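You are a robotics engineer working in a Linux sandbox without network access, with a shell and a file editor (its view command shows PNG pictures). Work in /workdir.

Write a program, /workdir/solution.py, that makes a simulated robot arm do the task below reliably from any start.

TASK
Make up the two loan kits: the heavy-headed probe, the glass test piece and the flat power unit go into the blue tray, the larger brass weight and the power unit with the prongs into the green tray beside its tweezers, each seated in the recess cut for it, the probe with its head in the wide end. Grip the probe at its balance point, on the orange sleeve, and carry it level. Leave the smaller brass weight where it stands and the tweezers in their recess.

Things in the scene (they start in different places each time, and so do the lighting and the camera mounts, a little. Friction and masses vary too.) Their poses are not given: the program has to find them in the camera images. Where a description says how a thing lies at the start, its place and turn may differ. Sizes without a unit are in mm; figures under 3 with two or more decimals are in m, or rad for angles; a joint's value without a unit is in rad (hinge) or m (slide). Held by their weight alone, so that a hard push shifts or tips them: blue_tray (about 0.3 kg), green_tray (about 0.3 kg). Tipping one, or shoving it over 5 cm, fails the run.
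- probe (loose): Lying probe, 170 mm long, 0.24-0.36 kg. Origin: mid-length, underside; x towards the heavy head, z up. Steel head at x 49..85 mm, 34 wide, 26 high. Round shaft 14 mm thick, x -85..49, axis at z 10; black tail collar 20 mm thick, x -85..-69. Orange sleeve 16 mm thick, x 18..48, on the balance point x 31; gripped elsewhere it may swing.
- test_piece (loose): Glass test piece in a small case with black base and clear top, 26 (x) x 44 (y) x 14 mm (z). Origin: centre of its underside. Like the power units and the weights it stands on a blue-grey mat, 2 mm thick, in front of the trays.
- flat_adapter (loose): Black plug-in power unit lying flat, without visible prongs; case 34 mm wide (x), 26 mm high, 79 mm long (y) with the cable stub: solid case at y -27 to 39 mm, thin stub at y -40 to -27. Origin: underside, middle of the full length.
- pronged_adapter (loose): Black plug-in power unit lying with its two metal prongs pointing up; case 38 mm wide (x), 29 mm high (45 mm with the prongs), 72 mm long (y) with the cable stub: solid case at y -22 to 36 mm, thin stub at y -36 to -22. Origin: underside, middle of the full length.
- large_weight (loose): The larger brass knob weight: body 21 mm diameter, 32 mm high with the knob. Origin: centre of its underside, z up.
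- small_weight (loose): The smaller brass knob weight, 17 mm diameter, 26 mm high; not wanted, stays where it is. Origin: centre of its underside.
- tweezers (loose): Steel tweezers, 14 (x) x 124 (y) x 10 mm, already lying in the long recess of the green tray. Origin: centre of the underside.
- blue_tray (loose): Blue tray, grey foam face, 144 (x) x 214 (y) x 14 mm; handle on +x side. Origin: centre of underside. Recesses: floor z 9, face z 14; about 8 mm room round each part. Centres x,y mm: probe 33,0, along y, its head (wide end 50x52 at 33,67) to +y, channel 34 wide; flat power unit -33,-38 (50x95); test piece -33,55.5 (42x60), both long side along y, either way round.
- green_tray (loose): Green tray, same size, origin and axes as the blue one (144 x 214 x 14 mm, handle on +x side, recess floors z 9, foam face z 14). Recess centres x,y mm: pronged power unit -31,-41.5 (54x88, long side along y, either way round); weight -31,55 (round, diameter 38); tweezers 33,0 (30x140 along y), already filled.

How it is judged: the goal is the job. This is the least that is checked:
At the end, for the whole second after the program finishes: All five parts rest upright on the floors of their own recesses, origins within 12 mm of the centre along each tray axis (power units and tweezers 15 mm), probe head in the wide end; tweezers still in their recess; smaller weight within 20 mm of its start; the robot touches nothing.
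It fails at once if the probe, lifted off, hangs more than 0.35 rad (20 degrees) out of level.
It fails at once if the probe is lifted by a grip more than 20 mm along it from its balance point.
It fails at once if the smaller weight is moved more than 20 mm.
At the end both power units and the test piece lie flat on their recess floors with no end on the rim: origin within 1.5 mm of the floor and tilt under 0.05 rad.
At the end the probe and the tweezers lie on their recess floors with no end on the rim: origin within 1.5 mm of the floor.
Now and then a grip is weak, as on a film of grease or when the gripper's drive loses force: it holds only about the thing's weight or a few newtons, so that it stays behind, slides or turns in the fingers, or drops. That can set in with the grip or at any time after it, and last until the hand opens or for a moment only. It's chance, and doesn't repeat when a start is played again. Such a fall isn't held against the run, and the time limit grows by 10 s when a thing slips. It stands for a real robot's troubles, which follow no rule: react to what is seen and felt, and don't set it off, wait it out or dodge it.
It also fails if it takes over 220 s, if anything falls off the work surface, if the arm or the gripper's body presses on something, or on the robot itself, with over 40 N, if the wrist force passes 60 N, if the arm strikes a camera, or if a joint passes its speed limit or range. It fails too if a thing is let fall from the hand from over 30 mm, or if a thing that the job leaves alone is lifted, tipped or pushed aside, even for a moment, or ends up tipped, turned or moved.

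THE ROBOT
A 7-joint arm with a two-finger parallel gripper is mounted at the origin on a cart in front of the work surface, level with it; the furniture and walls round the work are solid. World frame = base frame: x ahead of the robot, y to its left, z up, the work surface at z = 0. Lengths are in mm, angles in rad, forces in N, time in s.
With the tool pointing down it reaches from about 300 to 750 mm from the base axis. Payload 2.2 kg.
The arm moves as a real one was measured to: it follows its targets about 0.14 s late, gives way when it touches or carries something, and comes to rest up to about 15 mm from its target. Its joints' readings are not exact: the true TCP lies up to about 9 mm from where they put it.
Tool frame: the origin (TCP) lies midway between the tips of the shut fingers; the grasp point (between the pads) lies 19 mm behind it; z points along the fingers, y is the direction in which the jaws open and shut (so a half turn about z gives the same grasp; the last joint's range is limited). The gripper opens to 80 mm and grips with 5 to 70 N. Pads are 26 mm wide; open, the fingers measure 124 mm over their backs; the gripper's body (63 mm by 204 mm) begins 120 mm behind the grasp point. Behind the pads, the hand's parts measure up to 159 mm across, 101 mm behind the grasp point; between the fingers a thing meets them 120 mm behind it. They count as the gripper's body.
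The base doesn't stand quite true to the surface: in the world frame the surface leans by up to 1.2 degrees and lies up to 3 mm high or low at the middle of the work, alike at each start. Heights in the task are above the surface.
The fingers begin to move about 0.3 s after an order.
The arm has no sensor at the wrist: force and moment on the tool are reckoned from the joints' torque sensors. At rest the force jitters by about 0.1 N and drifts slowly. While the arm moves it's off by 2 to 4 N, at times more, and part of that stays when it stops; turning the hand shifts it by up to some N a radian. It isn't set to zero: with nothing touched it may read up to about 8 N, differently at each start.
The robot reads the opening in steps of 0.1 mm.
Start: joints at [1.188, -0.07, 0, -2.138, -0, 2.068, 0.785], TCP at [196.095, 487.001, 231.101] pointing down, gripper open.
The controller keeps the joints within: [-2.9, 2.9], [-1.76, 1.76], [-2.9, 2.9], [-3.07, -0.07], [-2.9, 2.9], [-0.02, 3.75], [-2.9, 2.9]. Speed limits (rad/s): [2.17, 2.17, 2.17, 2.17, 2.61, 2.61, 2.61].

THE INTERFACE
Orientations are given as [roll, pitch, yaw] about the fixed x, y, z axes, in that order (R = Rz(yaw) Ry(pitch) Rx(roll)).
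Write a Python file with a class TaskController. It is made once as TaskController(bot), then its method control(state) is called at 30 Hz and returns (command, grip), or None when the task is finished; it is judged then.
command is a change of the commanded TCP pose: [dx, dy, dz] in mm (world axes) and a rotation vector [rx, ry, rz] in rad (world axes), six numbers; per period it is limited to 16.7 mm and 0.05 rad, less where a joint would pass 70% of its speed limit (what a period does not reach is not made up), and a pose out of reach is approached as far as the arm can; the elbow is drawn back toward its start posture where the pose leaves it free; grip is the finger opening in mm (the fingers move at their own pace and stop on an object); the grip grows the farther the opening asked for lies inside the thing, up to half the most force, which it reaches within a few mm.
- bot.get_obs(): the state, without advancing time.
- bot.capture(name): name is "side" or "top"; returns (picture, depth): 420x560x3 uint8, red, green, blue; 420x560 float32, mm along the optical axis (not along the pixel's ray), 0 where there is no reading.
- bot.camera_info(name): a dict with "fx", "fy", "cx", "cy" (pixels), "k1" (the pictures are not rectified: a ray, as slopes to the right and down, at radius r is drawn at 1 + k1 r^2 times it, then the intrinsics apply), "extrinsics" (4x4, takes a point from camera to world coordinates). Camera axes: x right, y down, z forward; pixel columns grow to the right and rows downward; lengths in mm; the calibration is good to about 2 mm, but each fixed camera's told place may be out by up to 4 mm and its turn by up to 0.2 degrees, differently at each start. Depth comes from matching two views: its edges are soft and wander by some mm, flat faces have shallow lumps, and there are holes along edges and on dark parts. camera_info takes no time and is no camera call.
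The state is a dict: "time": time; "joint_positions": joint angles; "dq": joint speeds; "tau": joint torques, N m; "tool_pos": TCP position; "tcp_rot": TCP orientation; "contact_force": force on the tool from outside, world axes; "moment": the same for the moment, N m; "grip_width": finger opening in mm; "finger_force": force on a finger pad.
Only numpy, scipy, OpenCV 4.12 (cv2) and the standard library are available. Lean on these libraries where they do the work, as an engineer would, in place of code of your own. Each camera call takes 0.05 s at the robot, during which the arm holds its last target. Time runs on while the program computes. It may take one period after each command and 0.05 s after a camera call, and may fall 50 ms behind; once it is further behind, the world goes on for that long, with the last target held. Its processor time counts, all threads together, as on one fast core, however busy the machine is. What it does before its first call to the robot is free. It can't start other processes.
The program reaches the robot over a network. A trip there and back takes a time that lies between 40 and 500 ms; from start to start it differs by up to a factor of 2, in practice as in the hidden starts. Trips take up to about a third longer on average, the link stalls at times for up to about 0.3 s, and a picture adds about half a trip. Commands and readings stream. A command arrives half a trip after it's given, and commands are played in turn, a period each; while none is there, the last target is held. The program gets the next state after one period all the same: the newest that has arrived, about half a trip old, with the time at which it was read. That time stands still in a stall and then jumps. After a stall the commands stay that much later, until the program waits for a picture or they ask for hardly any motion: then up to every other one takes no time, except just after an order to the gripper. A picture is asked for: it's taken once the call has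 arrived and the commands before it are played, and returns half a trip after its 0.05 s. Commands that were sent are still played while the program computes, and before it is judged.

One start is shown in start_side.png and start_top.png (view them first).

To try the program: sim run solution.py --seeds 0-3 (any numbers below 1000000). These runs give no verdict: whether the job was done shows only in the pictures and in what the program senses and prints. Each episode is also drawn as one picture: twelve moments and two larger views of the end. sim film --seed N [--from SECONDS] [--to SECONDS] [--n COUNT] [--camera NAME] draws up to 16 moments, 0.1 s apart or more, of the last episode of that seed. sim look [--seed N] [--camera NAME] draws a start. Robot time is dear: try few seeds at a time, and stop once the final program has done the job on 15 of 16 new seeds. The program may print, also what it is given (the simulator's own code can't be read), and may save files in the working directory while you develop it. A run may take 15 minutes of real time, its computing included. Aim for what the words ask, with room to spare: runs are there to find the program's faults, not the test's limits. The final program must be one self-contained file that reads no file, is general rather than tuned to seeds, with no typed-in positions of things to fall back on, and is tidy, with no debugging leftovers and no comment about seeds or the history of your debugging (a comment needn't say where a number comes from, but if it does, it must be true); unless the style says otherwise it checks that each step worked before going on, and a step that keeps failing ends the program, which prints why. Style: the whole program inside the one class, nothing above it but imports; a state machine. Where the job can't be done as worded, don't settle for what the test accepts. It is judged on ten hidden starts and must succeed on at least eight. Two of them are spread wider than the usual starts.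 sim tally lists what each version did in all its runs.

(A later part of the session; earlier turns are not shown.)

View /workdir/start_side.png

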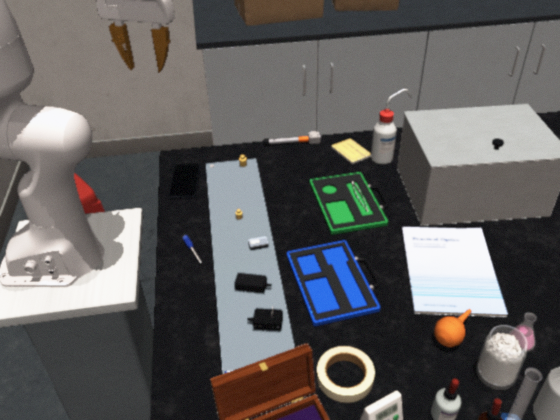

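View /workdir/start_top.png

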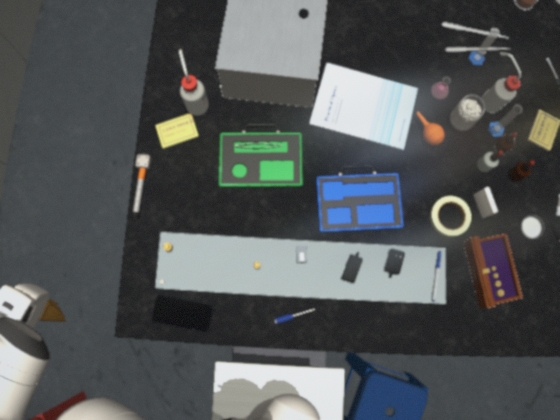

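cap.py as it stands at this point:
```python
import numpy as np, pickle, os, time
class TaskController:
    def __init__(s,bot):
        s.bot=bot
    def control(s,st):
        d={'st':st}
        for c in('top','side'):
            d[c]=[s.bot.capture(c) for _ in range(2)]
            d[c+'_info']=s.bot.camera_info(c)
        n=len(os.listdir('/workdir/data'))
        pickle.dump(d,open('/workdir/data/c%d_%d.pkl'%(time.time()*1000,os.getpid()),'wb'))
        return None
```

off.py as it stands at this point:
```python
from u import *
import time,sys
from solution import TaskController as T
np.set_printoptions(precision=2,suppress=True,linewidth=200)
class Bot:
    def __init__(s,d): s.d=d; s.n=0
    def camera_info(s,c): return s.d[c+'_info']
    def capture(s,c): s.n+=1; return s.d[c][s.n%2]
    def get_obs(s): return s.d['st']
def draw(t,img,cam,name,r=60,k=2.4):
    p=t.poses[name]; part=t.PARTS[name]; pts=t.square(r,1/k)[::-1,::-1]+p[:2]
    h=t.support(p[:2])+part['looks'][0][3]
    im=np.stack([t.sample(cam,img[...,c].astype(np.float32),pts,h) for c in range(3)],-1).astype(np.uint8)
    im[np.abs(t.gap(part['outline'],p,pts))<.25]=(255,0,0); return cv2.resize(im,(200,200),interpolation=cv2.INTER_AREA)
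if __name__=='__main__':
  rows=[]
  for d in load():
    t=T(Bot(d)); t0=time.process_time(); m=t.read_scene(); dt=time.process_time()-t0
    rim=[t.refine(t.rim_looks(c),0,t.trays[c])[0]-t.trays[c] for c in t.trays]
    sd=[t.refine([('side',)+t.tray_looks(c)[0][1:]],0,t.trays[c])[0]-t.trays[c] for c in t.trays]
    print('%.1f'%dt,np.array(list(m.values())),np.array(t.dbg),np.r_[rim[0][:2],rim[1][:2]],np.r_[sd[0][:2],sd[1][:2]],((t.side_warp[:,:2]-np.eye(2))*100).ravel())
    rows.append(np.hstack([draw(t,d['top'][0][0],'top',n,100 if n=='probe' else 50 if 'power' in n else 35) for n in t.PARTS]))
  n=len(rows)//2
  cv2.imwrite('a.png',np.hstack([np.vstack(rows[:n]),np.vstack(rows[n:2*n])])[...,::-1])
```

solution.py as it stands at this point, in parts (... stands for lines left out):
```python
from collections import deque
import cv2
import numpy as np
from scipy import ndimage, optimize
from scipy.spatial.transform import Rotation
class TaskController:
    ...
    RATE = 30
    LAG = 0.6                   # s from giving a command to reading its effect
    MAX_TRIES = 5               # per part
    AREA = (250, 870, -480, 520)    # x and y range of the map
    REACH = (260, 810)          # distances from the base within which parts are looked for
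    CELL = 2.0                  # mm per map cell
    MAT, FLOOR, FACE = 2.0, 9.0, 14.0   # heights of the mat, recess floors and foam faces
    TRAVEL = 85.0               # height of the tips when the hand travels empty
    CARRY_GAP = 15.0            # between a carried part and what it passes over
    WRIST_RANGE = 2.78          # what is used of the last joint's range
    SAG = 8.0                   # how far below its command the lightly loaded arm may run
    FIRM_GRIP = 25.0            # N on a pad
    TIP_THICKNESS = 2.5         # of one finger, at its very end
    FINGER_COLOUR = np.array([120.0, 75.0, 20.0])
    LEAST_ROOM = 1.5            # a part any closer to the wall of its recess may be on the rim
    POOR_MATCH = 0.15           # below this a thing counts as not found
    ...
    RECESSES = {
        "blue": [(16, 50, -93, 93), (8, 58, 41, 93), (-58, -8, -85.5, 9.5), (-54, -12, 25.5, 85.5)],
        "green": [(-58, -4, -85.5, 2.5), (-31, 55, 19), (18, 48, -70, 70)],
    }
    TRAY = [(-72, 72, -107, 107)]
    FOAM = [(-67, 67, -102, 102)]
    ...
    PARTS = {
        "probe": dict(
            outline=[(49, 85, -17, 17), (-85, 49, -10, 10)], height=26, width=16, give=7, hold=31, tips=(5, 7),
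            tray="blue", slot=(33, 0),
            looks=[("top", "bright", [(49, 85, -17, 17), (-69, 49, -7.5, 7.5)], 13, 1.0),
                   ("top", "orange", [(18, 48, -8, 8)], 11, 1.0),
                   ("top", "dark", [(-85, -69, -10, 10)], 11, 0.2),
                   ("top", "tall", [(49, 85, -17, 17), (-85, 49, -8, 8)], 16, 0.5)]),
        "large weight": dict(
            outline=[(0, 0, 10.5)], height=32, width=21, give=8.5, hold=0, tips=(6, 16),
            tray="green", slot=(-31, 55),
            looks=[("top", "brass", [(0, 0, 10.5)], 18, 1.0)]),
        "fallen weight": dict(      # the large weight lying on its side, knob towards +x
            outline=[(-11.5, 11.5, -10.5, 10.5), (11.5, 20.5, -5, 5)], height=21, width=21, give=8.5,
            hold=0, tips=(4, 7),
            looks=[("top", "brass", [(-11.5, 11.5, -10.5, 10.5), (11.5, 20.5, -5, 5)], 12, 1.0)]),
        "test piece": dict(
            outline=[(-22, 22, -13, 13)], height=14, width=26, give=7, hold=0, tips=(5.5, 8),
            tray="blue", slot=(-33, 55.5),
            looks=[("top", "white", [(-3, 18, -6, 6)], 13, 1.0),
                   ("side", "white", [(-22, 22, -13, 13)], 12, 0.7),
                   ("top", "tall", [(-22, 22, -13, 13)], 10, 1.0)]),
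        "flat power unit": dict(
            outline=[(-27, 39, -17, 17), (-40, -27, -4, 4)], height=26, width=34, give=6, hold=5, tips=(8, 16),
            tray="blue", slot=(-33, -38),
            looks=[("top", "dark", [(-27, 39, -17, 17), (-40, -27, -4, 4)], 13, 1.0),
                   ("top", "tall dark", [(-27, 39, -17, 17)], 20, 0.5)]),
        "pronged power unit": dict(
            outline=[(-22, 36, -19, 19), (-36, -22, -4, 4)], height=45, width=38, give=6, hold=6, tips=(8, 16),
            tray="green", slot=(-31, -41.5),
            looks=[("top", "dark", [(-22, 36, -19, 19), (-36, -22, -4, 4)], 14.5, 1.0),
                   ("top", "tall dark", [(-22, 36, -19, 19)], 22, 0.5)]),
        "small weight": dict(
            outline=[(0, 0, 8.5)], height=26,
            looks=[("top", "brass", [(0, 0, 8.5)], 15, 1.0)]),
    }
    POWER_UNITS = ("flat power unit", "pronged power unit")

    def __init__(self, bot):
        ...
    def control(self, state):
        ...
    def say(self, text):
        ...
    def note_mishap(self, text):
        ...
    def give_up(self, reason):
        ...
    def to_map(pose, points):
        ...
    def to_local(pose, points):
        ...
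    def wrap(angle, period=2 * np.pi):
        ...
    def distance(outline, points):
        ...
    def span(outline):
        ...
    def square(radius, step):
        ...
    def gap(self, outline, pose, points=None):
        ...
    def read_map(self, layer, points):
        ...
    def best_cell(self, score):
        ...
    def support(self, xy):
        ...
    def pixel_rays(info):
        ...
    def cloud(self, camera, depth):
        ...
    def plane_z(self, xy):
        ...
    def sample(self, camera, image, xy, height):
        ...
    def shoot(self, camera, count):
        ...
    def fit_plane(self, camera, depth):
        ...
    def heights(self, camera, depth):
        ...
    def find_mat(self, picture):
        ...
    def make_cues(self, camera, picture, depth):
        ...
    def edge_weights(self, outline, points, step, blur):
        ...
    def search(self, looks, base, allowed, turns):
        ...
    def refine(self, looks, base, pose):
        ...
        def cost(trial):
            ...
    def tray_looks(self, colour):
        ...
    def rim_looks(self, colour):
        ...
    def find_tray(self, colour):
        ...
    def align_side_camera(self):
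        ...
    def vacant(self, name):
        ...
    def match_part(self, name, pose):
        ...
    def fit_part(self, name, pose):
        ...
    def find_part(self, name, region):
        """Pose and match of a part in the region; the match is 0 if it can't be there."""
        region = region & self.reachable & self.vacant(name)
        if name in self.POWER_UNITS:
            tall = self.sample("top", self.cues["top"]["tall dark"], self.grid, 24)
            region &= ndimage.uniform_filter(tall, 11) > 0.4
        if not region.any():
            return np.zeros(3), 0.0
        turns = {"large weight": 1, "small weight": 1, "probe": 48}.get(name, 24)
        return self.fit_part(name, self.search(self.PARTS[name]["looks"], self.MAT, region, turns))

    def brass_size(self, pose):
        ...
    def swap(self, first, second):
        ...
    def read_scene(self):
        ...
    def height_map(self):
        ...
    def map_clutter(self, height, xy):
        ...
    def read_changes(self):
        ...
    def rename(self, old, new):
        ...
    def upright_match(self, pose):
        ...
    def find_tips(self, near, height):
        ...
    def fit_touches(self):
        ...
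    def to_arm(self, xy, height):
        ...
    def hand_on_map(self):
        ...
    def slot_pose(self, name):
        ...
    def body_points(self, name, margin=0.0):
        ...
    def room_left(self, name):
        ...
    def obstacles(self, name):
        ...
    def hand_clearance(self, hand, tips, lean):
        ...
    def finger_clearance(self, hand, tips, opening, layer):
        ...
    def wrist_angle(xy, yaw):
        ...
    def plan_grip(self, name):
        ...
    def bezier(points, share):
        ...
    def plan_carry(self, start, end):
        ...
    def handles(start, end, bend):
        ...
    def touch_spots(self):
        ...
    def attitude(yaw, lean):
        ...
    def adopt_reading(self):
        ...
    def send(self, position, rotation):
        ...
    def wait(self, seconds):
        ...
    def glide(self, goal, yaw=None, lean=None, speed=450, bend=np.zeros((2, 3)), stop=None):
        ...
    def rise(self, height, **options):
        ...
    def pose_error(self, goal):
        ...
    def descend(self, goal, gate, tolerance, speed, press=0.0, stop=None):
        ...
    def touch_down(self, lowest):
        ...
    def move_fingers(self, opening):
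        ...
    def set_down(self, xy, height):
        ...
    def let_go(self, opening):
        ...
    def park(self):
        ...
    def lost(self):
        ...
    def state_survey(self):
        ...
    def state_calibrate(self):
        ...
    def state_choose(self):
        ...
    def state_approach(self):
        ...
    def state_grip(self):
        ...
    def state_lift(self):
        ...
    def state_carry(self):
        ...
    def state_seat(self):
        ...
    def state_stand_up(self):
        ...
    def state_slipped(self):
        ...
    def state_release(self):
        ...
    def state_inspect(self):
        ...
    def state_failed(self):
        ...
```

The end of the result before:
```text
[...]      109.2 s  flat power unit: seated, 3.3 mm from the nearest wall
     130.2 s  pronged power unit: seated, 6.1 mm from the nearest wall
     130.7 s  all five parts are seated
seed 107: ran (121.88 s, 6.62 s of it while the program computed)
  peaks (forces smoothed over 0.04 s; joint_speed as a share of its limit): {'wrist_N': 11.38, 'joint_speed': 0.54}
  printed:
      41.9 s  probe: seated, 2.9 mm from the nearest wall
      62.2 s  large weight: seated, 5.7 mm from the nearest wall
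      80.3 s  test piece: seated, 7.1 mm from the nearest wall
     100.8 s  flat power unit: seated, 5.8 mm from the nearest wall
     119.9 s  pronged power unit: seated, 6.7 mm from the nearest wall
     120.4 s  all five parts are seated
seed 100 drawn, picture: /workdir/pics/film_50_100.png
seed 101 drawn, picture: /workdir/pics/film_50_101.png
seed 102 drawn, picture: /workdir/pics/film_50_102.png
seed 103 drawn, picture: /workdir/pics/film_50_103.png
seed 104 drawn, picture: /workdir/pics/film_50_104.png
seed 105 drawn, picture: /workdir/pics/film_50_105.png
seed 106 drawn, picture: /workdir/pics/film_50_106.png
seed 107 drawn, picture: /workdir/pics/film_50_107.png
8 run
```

```bash
cd /workdir; cat > ends.py <<'E'
import cv2,sys,glob,numpy as np
T=[]
for s in sys.argv[1:]:
    im=cv2.imread(sorted(glob.glob(f'pics/film_*_{s}.png'),key=lambda f:int(f.split('_')[1]))[-1])
    c=cv2.resize(im[675+125:675+330,165:495],None,fx=2.2,fy=2.2,interpolation=cv2.INTER_CUBIC)
    d=cv2.resize(im[675+150:675+400,600+190:600+440],(451,451),interpolation=cv2.INTER_CUBIC)
    c=np.clip(255*(np.hstack([c,d])/255)**.7,0,255).astype(np.uint8); cv2.putText(c,s,(5,25),0,.8,(0,255,255),2); T.append(c)
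cv2.imwrite('a.png',np.vstack([np.hstack(T[i:i+2]) for i in range(0,len(T),2)]))
E
python3 ends.py 100 101 102 103 104 105 106 107
```

View /workdir/a.png

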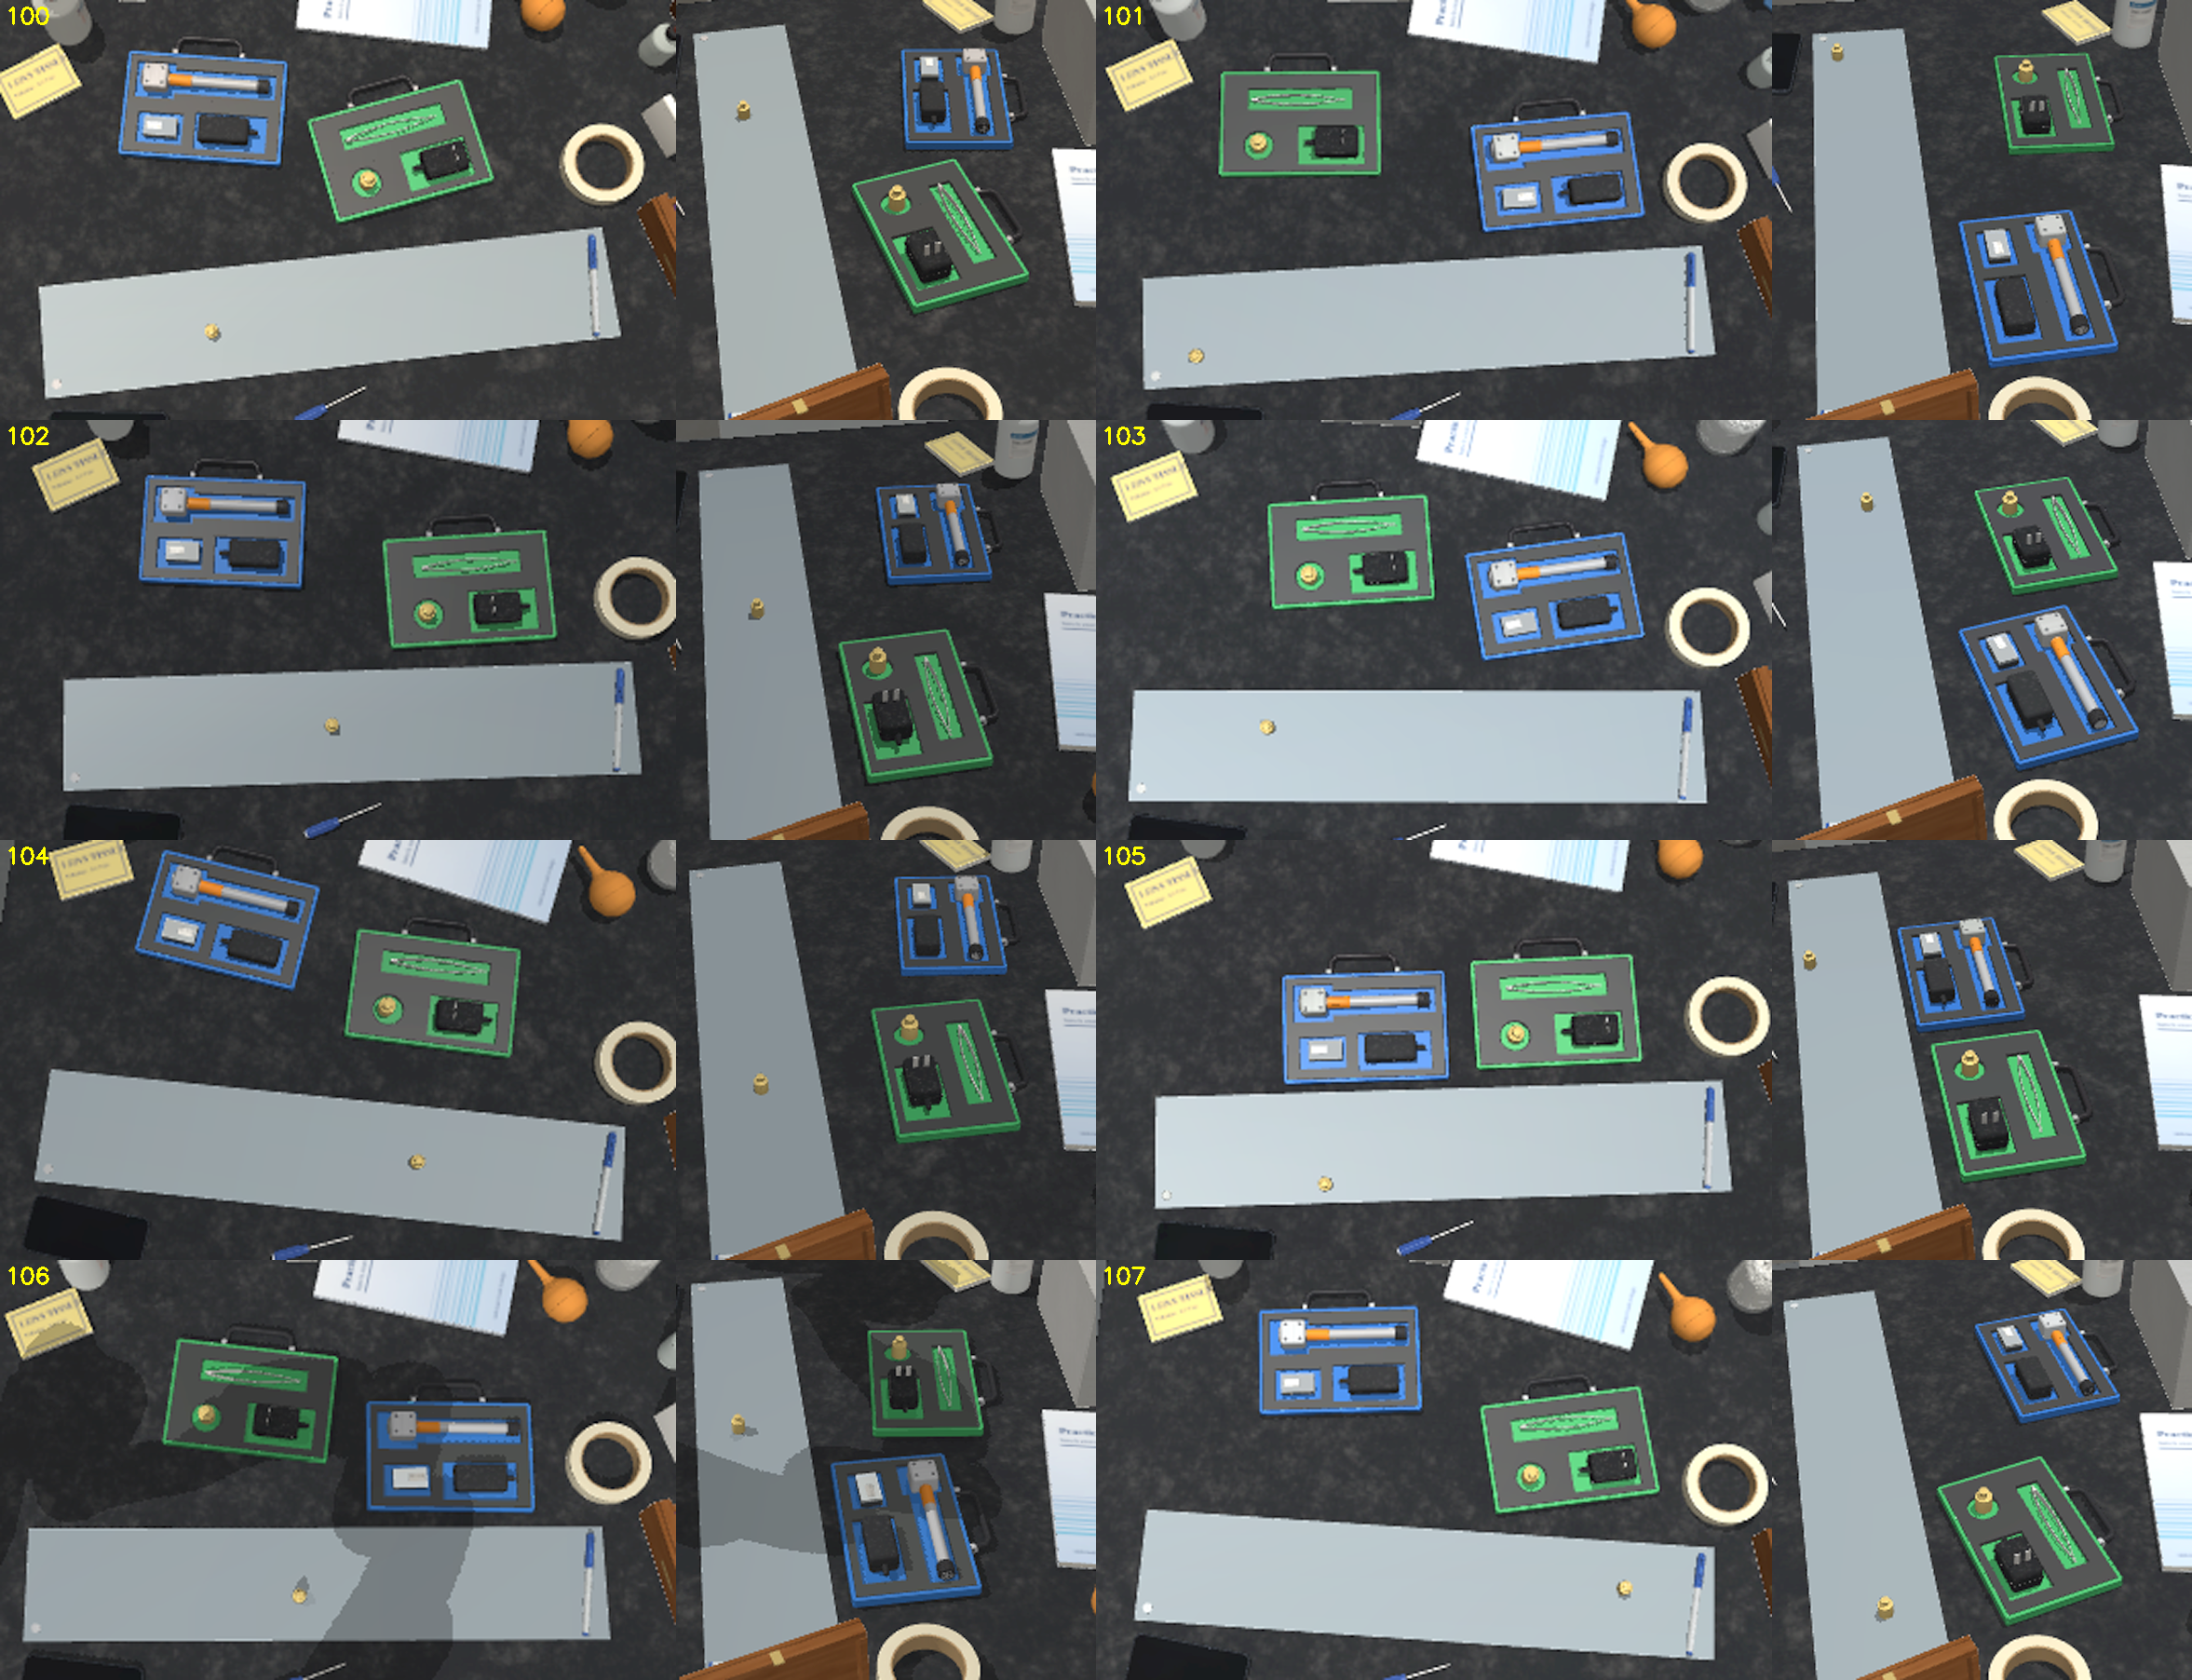

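```bash
cd /workdir; mkdir -p old; mv data/c*.pkl old/; sim run cap.py --seeds 106 | tail -1; sim run cap.py --seeds 200-238 | tail -1; cat > off2.py <<'E'
from off import *
from multiprocessing import Pool
cv2.setNumThreads(1)
def f(a):
    i,fn=a; d=pickle.load(open(fn,'rb')); t=T(Bot(d)); t.yaw=1.2
    try: m=t.read_scene()
    except Exception as e: return f'{i} ERR {e!r}',np.zeros((150,1125,3),np.uint8)
    fl,pr=t.POWER_UNITS; x=m[fl]+m[pr]-t.fit_part(fl,t.poses[pr])[1]-t.fit_part(pr,t.poses[fl])[1]
    cl=[round(t.plan_grip(n)['clear']) for n in t.poses if n!='small weight']
    s=f"{i} {np.array(list(m.values()))} x={x:.2f} w={t.brass_size(t.poses['large weight']):.2f}/{t.brass_size(t.poses['small weight']):.2f} clr={cl} mat={(t.mat_depth>0).sum()*4//1000} sw={np.abs(t.side_warp[:,:2]-np.eye(2)).max():.3f}"
    img=d['top'][0][0]; r=[cv2.resize(draw(t,img,'top',n,100 if n=='probe' else 50 if 'power' in n else 35),(150,150)) for n in t.PARTS if n in t.poses]
    o=cv2.resize(ortho(d['top_info'],img,5,200,800,-450,450,2),(225,150),interpolation=cv2.INTER_AREA); cv2.putText(o,str(i),(2,14),0,.5,(255,255,0),1)
    return s,np.hstack([o]+r)
R=Pool(4).map(f,list(enumerate(sorted(glob.glob(sys.argv[1]+'/c*.pkl')))))
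for s,_ in R: print(s)
I=[r for _,r in R]
for k,nm in ((0,'a'),(20,'b')):
    if len(I)>=k+20: cv2.imwrite(nm+'.png',np.hstack([np.vstack(I[k:k+10]),np.vstack(I[k+10:k+20])])[...,::-1])
E
python3 off2.py data
```

View /workdir/a.png

View /workdir/b.png

```text
1 run
39 run
0 [0.56 0.4  0.99 0.35 0.51 0.56 0.65 0.64 0.33] x=0.22 w=0.92/0.63 clr=[12, 12, 12, 12, 12] mat=105 sw=0.009
1 [0.66 0.54 0.99 0.47 0.53 0.57 0.62 0.58 0.43] x=0.16 w=0.90/0.62 clr=[12, 12, 12, 12, 12] mat=104 sw=0.004
2 [0.53 0.45 0.99 0.26 0.21 0.21 0.02 0.02 0.16] x=-0.05 w=1.60/1.04 clr=[12, 12, 12, 0, 0] mat=50 sw=0.010
3 [0.67 0.63 0.99 0.44 0.48 0.56 0.6  0.6  0.44] x=0.22 w=0.85/0.58 clr=[12, 12, 12, 12, 12] mat=104 sw=0.005
4 [0.63 0.56 0.99 0.39 0.52 0.55 0.6  0.55 0.42] x=0.16 w=0.83/0.55 clr=[12, 12, 12, 12, 12] mat=104 sw=0.003
5 [0.67 0.61 0.98 0.49 0.51 0.5  0.01 0.57 0.23] x=0.16 w=1.48/0.87 clr=[12, 12, 12, 10, 12] mat=55 sw=0.009
6 [0.54 0.5  0.98 0.51 0.36 0.54 0.66 0.65 0.34] x=0.09 w=0.92/0.64 clr=[12, 12, 12, 12, 10] mat=105 sw=0.003
7 [0.63 0.51 0.98 0.49 0.4  0.46 0.52 0.52 0.35] x=0.08 w=0.89/0.61 clr=[12, 8, 12, 12, 12] mat=103 sw=0.006
8 [0.59 0.59 0.99 0.49 0.52 0.51 0.66 0.56 0.4 ] x=0.20 w=0.90/0.59 clr=[12, 12, 12, 12, 5] mat=104 sw=0.005
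9 [0.67 0.54 0.98 0.47 0.41 0.46 0.59 0.55 0.4 ] x=0.15 w=0.89/0.58 clr=[12, 12, 12, 12, 12] mat=102 sw=0.002
10 [0.64 0.53 0.98 0.45 0.58 0.54 0.58 0.55 0.43] x=0.17 w=0.89/0.63 clr=[12, 12, 1, 12, 12] mat=107 sw=0.009
11 [0.64 0.54 0.99 0.45 0.55 0.51 0.56 0.55 0.48] x=0.24 w=0.91/0.64 clr=[12, 12, 12, 12, 7] mat=106 sw=0.006
12 [0.66 0.54 0.98 0.49 0.5  0.51 0.6  0.6  0.32] x=0.12 w=0.89/0.63 clr=[12, 12, 12, 12, 12] mat=104 sw=0.012
13 [0.62 0.52 0.98 0.47 0.38 0.45 0.59 0.5  0.4 ] x=0.11 w=0.93/0.60 clr=[12, 12, 12, 12, 12] mat=106 sw=0.005
14 [0.62 0.49 0.98 0.43 0.46 0.47 0.54 0.5  0.43] x=0.14 w=0.89/0.59 clr=[12, 12, 12, 12, 12] mat=104 sw=0.004
15 [0.61 0.51 0.98 0.42 0.41 0.4  0.52 0.51 0.45] x=0.15 w=0.75/0.55 clr=[12, 12, 12, 12, 12] mat=103 sw=0.003
16 [0.65 0.62 0.98 0.48 0.51 0.54 0.54 0.55 0.36] x=0.05 w=0.92/0.66 clr=[12, 12, 10, 12, 12] mat=104 sw=0.005
17 [0.67 0.64 0.99 0.49 0.53 0.54 0.61 0.56 0.41] x=0.27 w=0.88/0.59 clr=[12, 12, 12, 12, 12] mat=104 sw=0.013
18 [0.67 0.49 0.98 0.47 0.5  0.58 0.51 0.58 0.39] x=0.23 w=0.85/0.61 clr=[12, 12, 12, 12, 12] mat=104 sw=0.005
19 [0.66 0.53 0.98 0.49 0.47 0.56 0.64 0.62 0.4 ] x=0.19 w=0.91/0.59 clr=[12, 12, 12, 12, 12] mat=104 sw=0.003
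20 [0.66 0.52 0.98 0.44 0.46 0.31 0.57 0.49 0.39] x=0.16 w=0.92/0.62 clr=[12, 12, 12, 12, 12] mat=103 sw=0.005
21 [0.6  0.57 0.98 0.49 0.42 0.45 0.5  0.54 0.42] x=0.10 w=0.96/0.67 clr=[12, 12, 12, 12, 10] mat=105 sw=0.007
22 [0.6  0.56 0.98 0.47 0.41 0.45 0.57 0.51 0.37] x=0.21 w=0.87/0.62 clr=[12, 12, 8, 12, 12] mat=105 sw=0.011
23 [0.6  0.48 0.97 0.44 0.42 0.42 0.52 0.49 0.44] x=0.19 w=0.85/0.60 clr=[12, 12, 12, 12, 12] mat=106 sw=0.005
24 [0.64 0.54 0.99 0.48 0.46 0.44 0.64 0.58 0.39] x=0.06 w=0.98/0.61 clr=[12, 12, 12, 12, 12] mat=104 sw=0.005
25 [0.61 0.53 0.98 0.47 0.45 0.46 0.52 0.51 0.45] x=0.21 w=0.88/0.65 clr=[12, 12, 12, 12, 12] mat=102 sw=0.003
26 [0.63 0.5  0.98 0.47 0.49 0.58 0.61 0.58 0.5 ] x=0.29 w=0.92/0.60 clr=[12, 12, 12, 12, 12] mat=105 sw=0.005
27 [0.63 0.59 0.98 0.47 0.46 0.49 0.56 0.54 0.48] x=0.20 w=0.94/0.60 clr=[12, 12, 12, 12, 12] mat=106 sw=0.003
28 [0.65 0.52 0.98 0.49 0.44 0.45 0.59 0.57 0.37] x=0.19 w=0.94/0.64 clr=[12, 12, 12, 12, 12] mat=104 sw=0.007
29 [0.57 0.61 0.98 0.47 0.45 0.52 0.56 0.54 0.46] x=0.13 w=0.94/0.66 clr=[12, 12, 12, 12, 12] mat=107 sw=0.009
30 [0.62 0.55 0.98 0.52 0.47 0.51 0.59 0.61 0.4 ] x=0.26 w=0.96/0.70 clr=[12, 12, 12, 12, 12] mat=105 sw=0.003
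31 [0.67 0.52 0.99 0.46 0.51 0.5  0.57 0.53 0.42] x=0.16 w=0.83/0.57 clr=[12, 12, 12, 12, 12] mat=107 sw=0.005
32 [0.61 0.53 0.98 0.48 0.43 0.47 0.62 0.58 0.42] x=0.14 w=0.92/0.62 clr=[12, 12, 12, 12, 12] mat=104 sw=0.006
33 [0.68 0.53 0.99 0.44 0.47 0.54 0.64 0.58 0.4 ] x=0.18 w=0.83/0.58 clr=[12, 12, 12, 12, 12] mat=107 sw=0.003
34 [0.62 0.48 0.99 0.5  0.51 0.54 0.66 0.64 0.37] x=0.29 w=0.95/0.67 clr=[12, 12, 12, 12, 12] mat=105 sw=0.005
35 [0.68 0.51 0.98 0.35 0.33 0.34 0.63 0.64 0.24] x=-0.13 w=0.87/0.63 clr=[12, 12, 12, 12, 12] mat=68 sw=0.008
36 [0.64 0.52 0.98 0.48 0.46 0.49 0.61 0.54 0.41] x=0.26 w=0.89/0.66 clr=[12, 12, 12, 12, 12] mat=107 sw=0.010
37 [0.6  0.57 0.98 0.45 0.51 0.55 0.56 0.53 0.38] x=0.24 w=0.76/0.59 clr=[12, 4, 12, 12, 12] mat=104 sw=0.007
38 [0.66 0.61 0.99 0.48 0.58 0.53 0.62 0.6  0.35] x=0.23 w=0.92/0.64 clr=[12, 12, 12, 12, 12] mat=107 sw=0.015
39 [0.68 0.55 0.98 0.45 0.47 0.61 0.66 0.62 0.36] x=0.26 w=0.86/0.62 clr=[12, 12, 12, 10, 12] mat=104 sw=0.005
```

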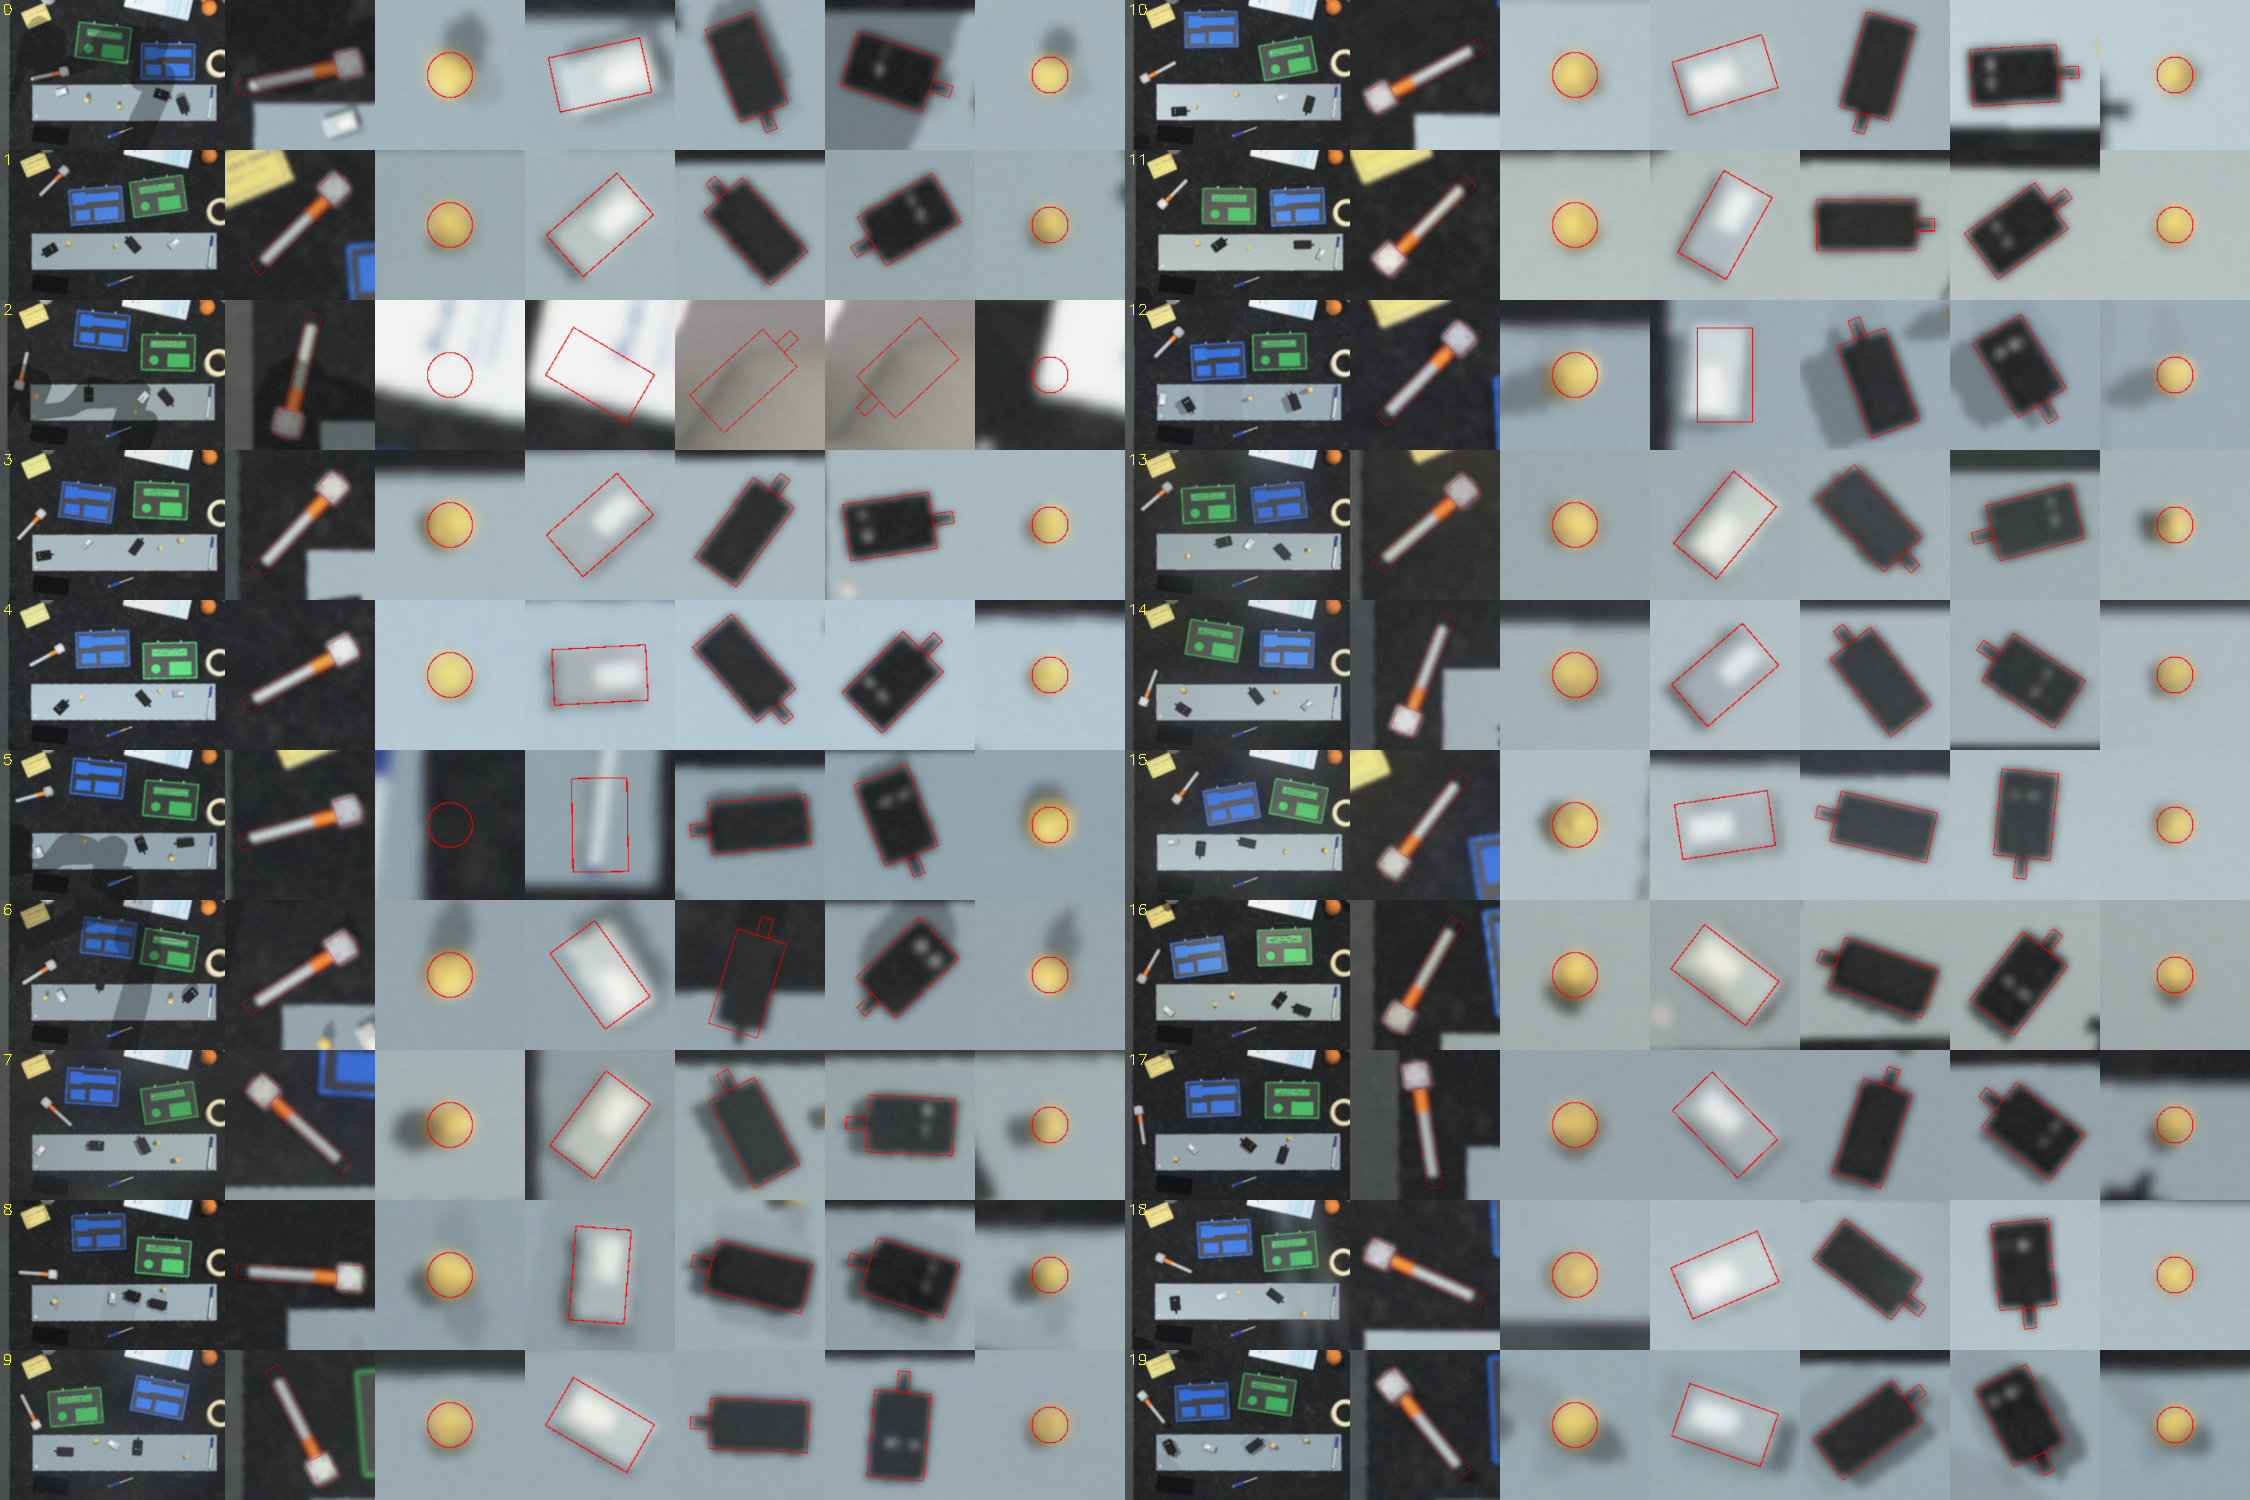

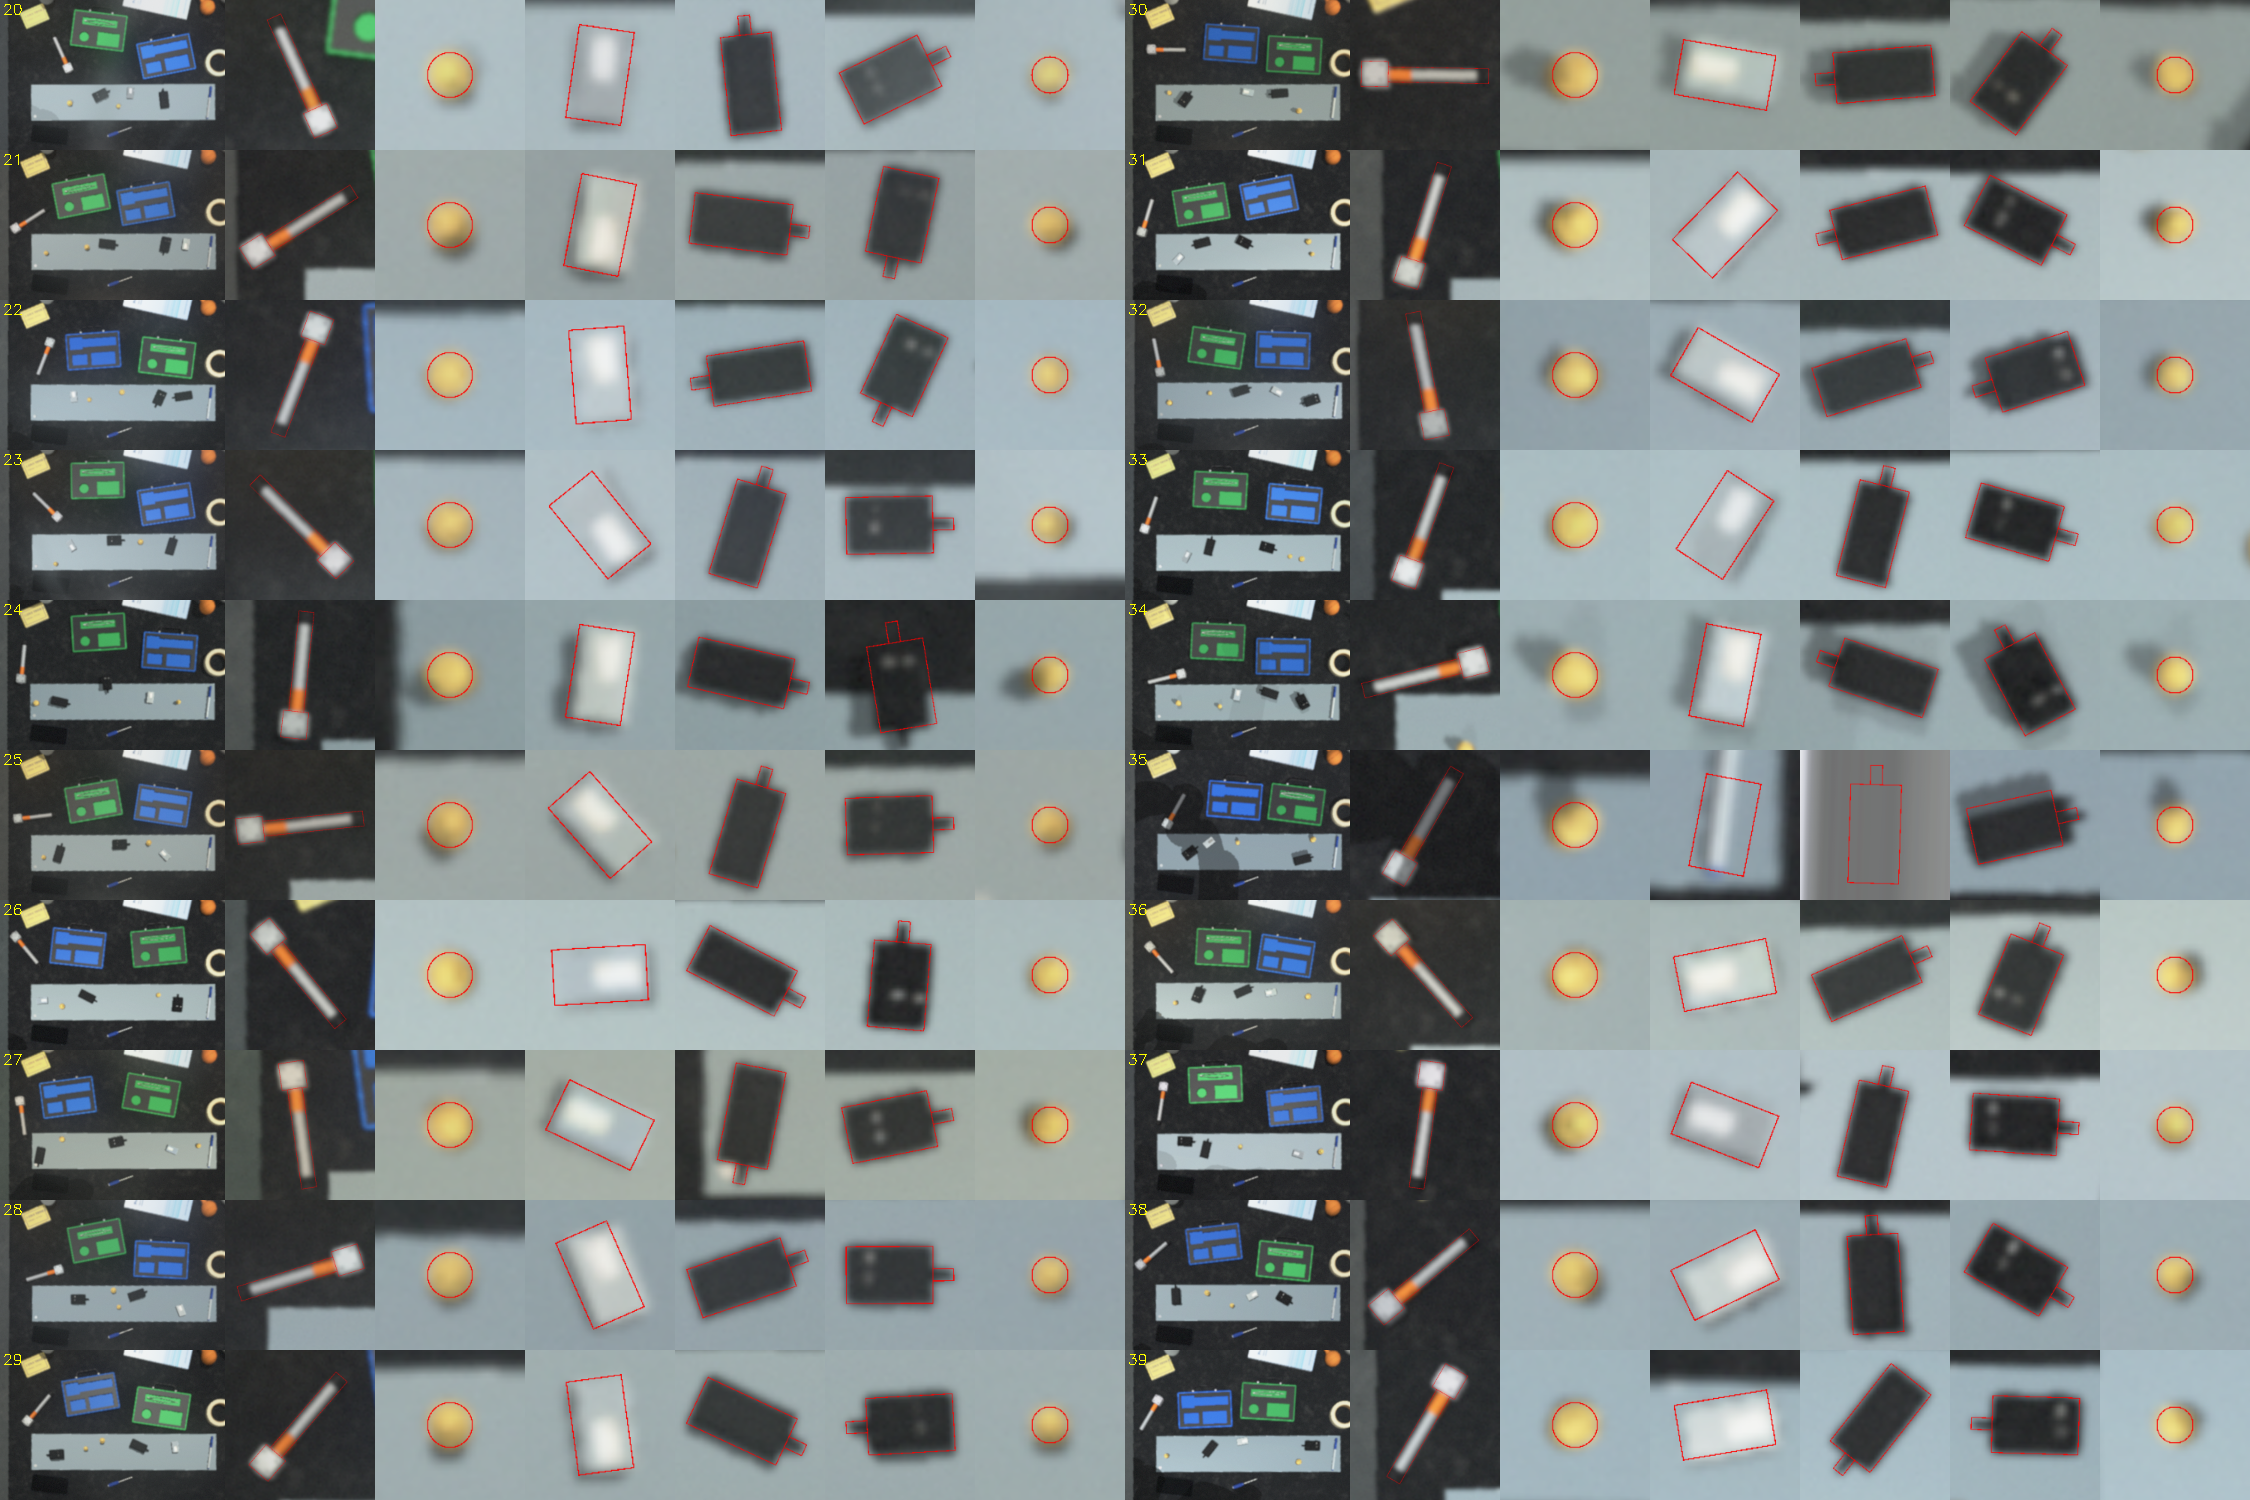

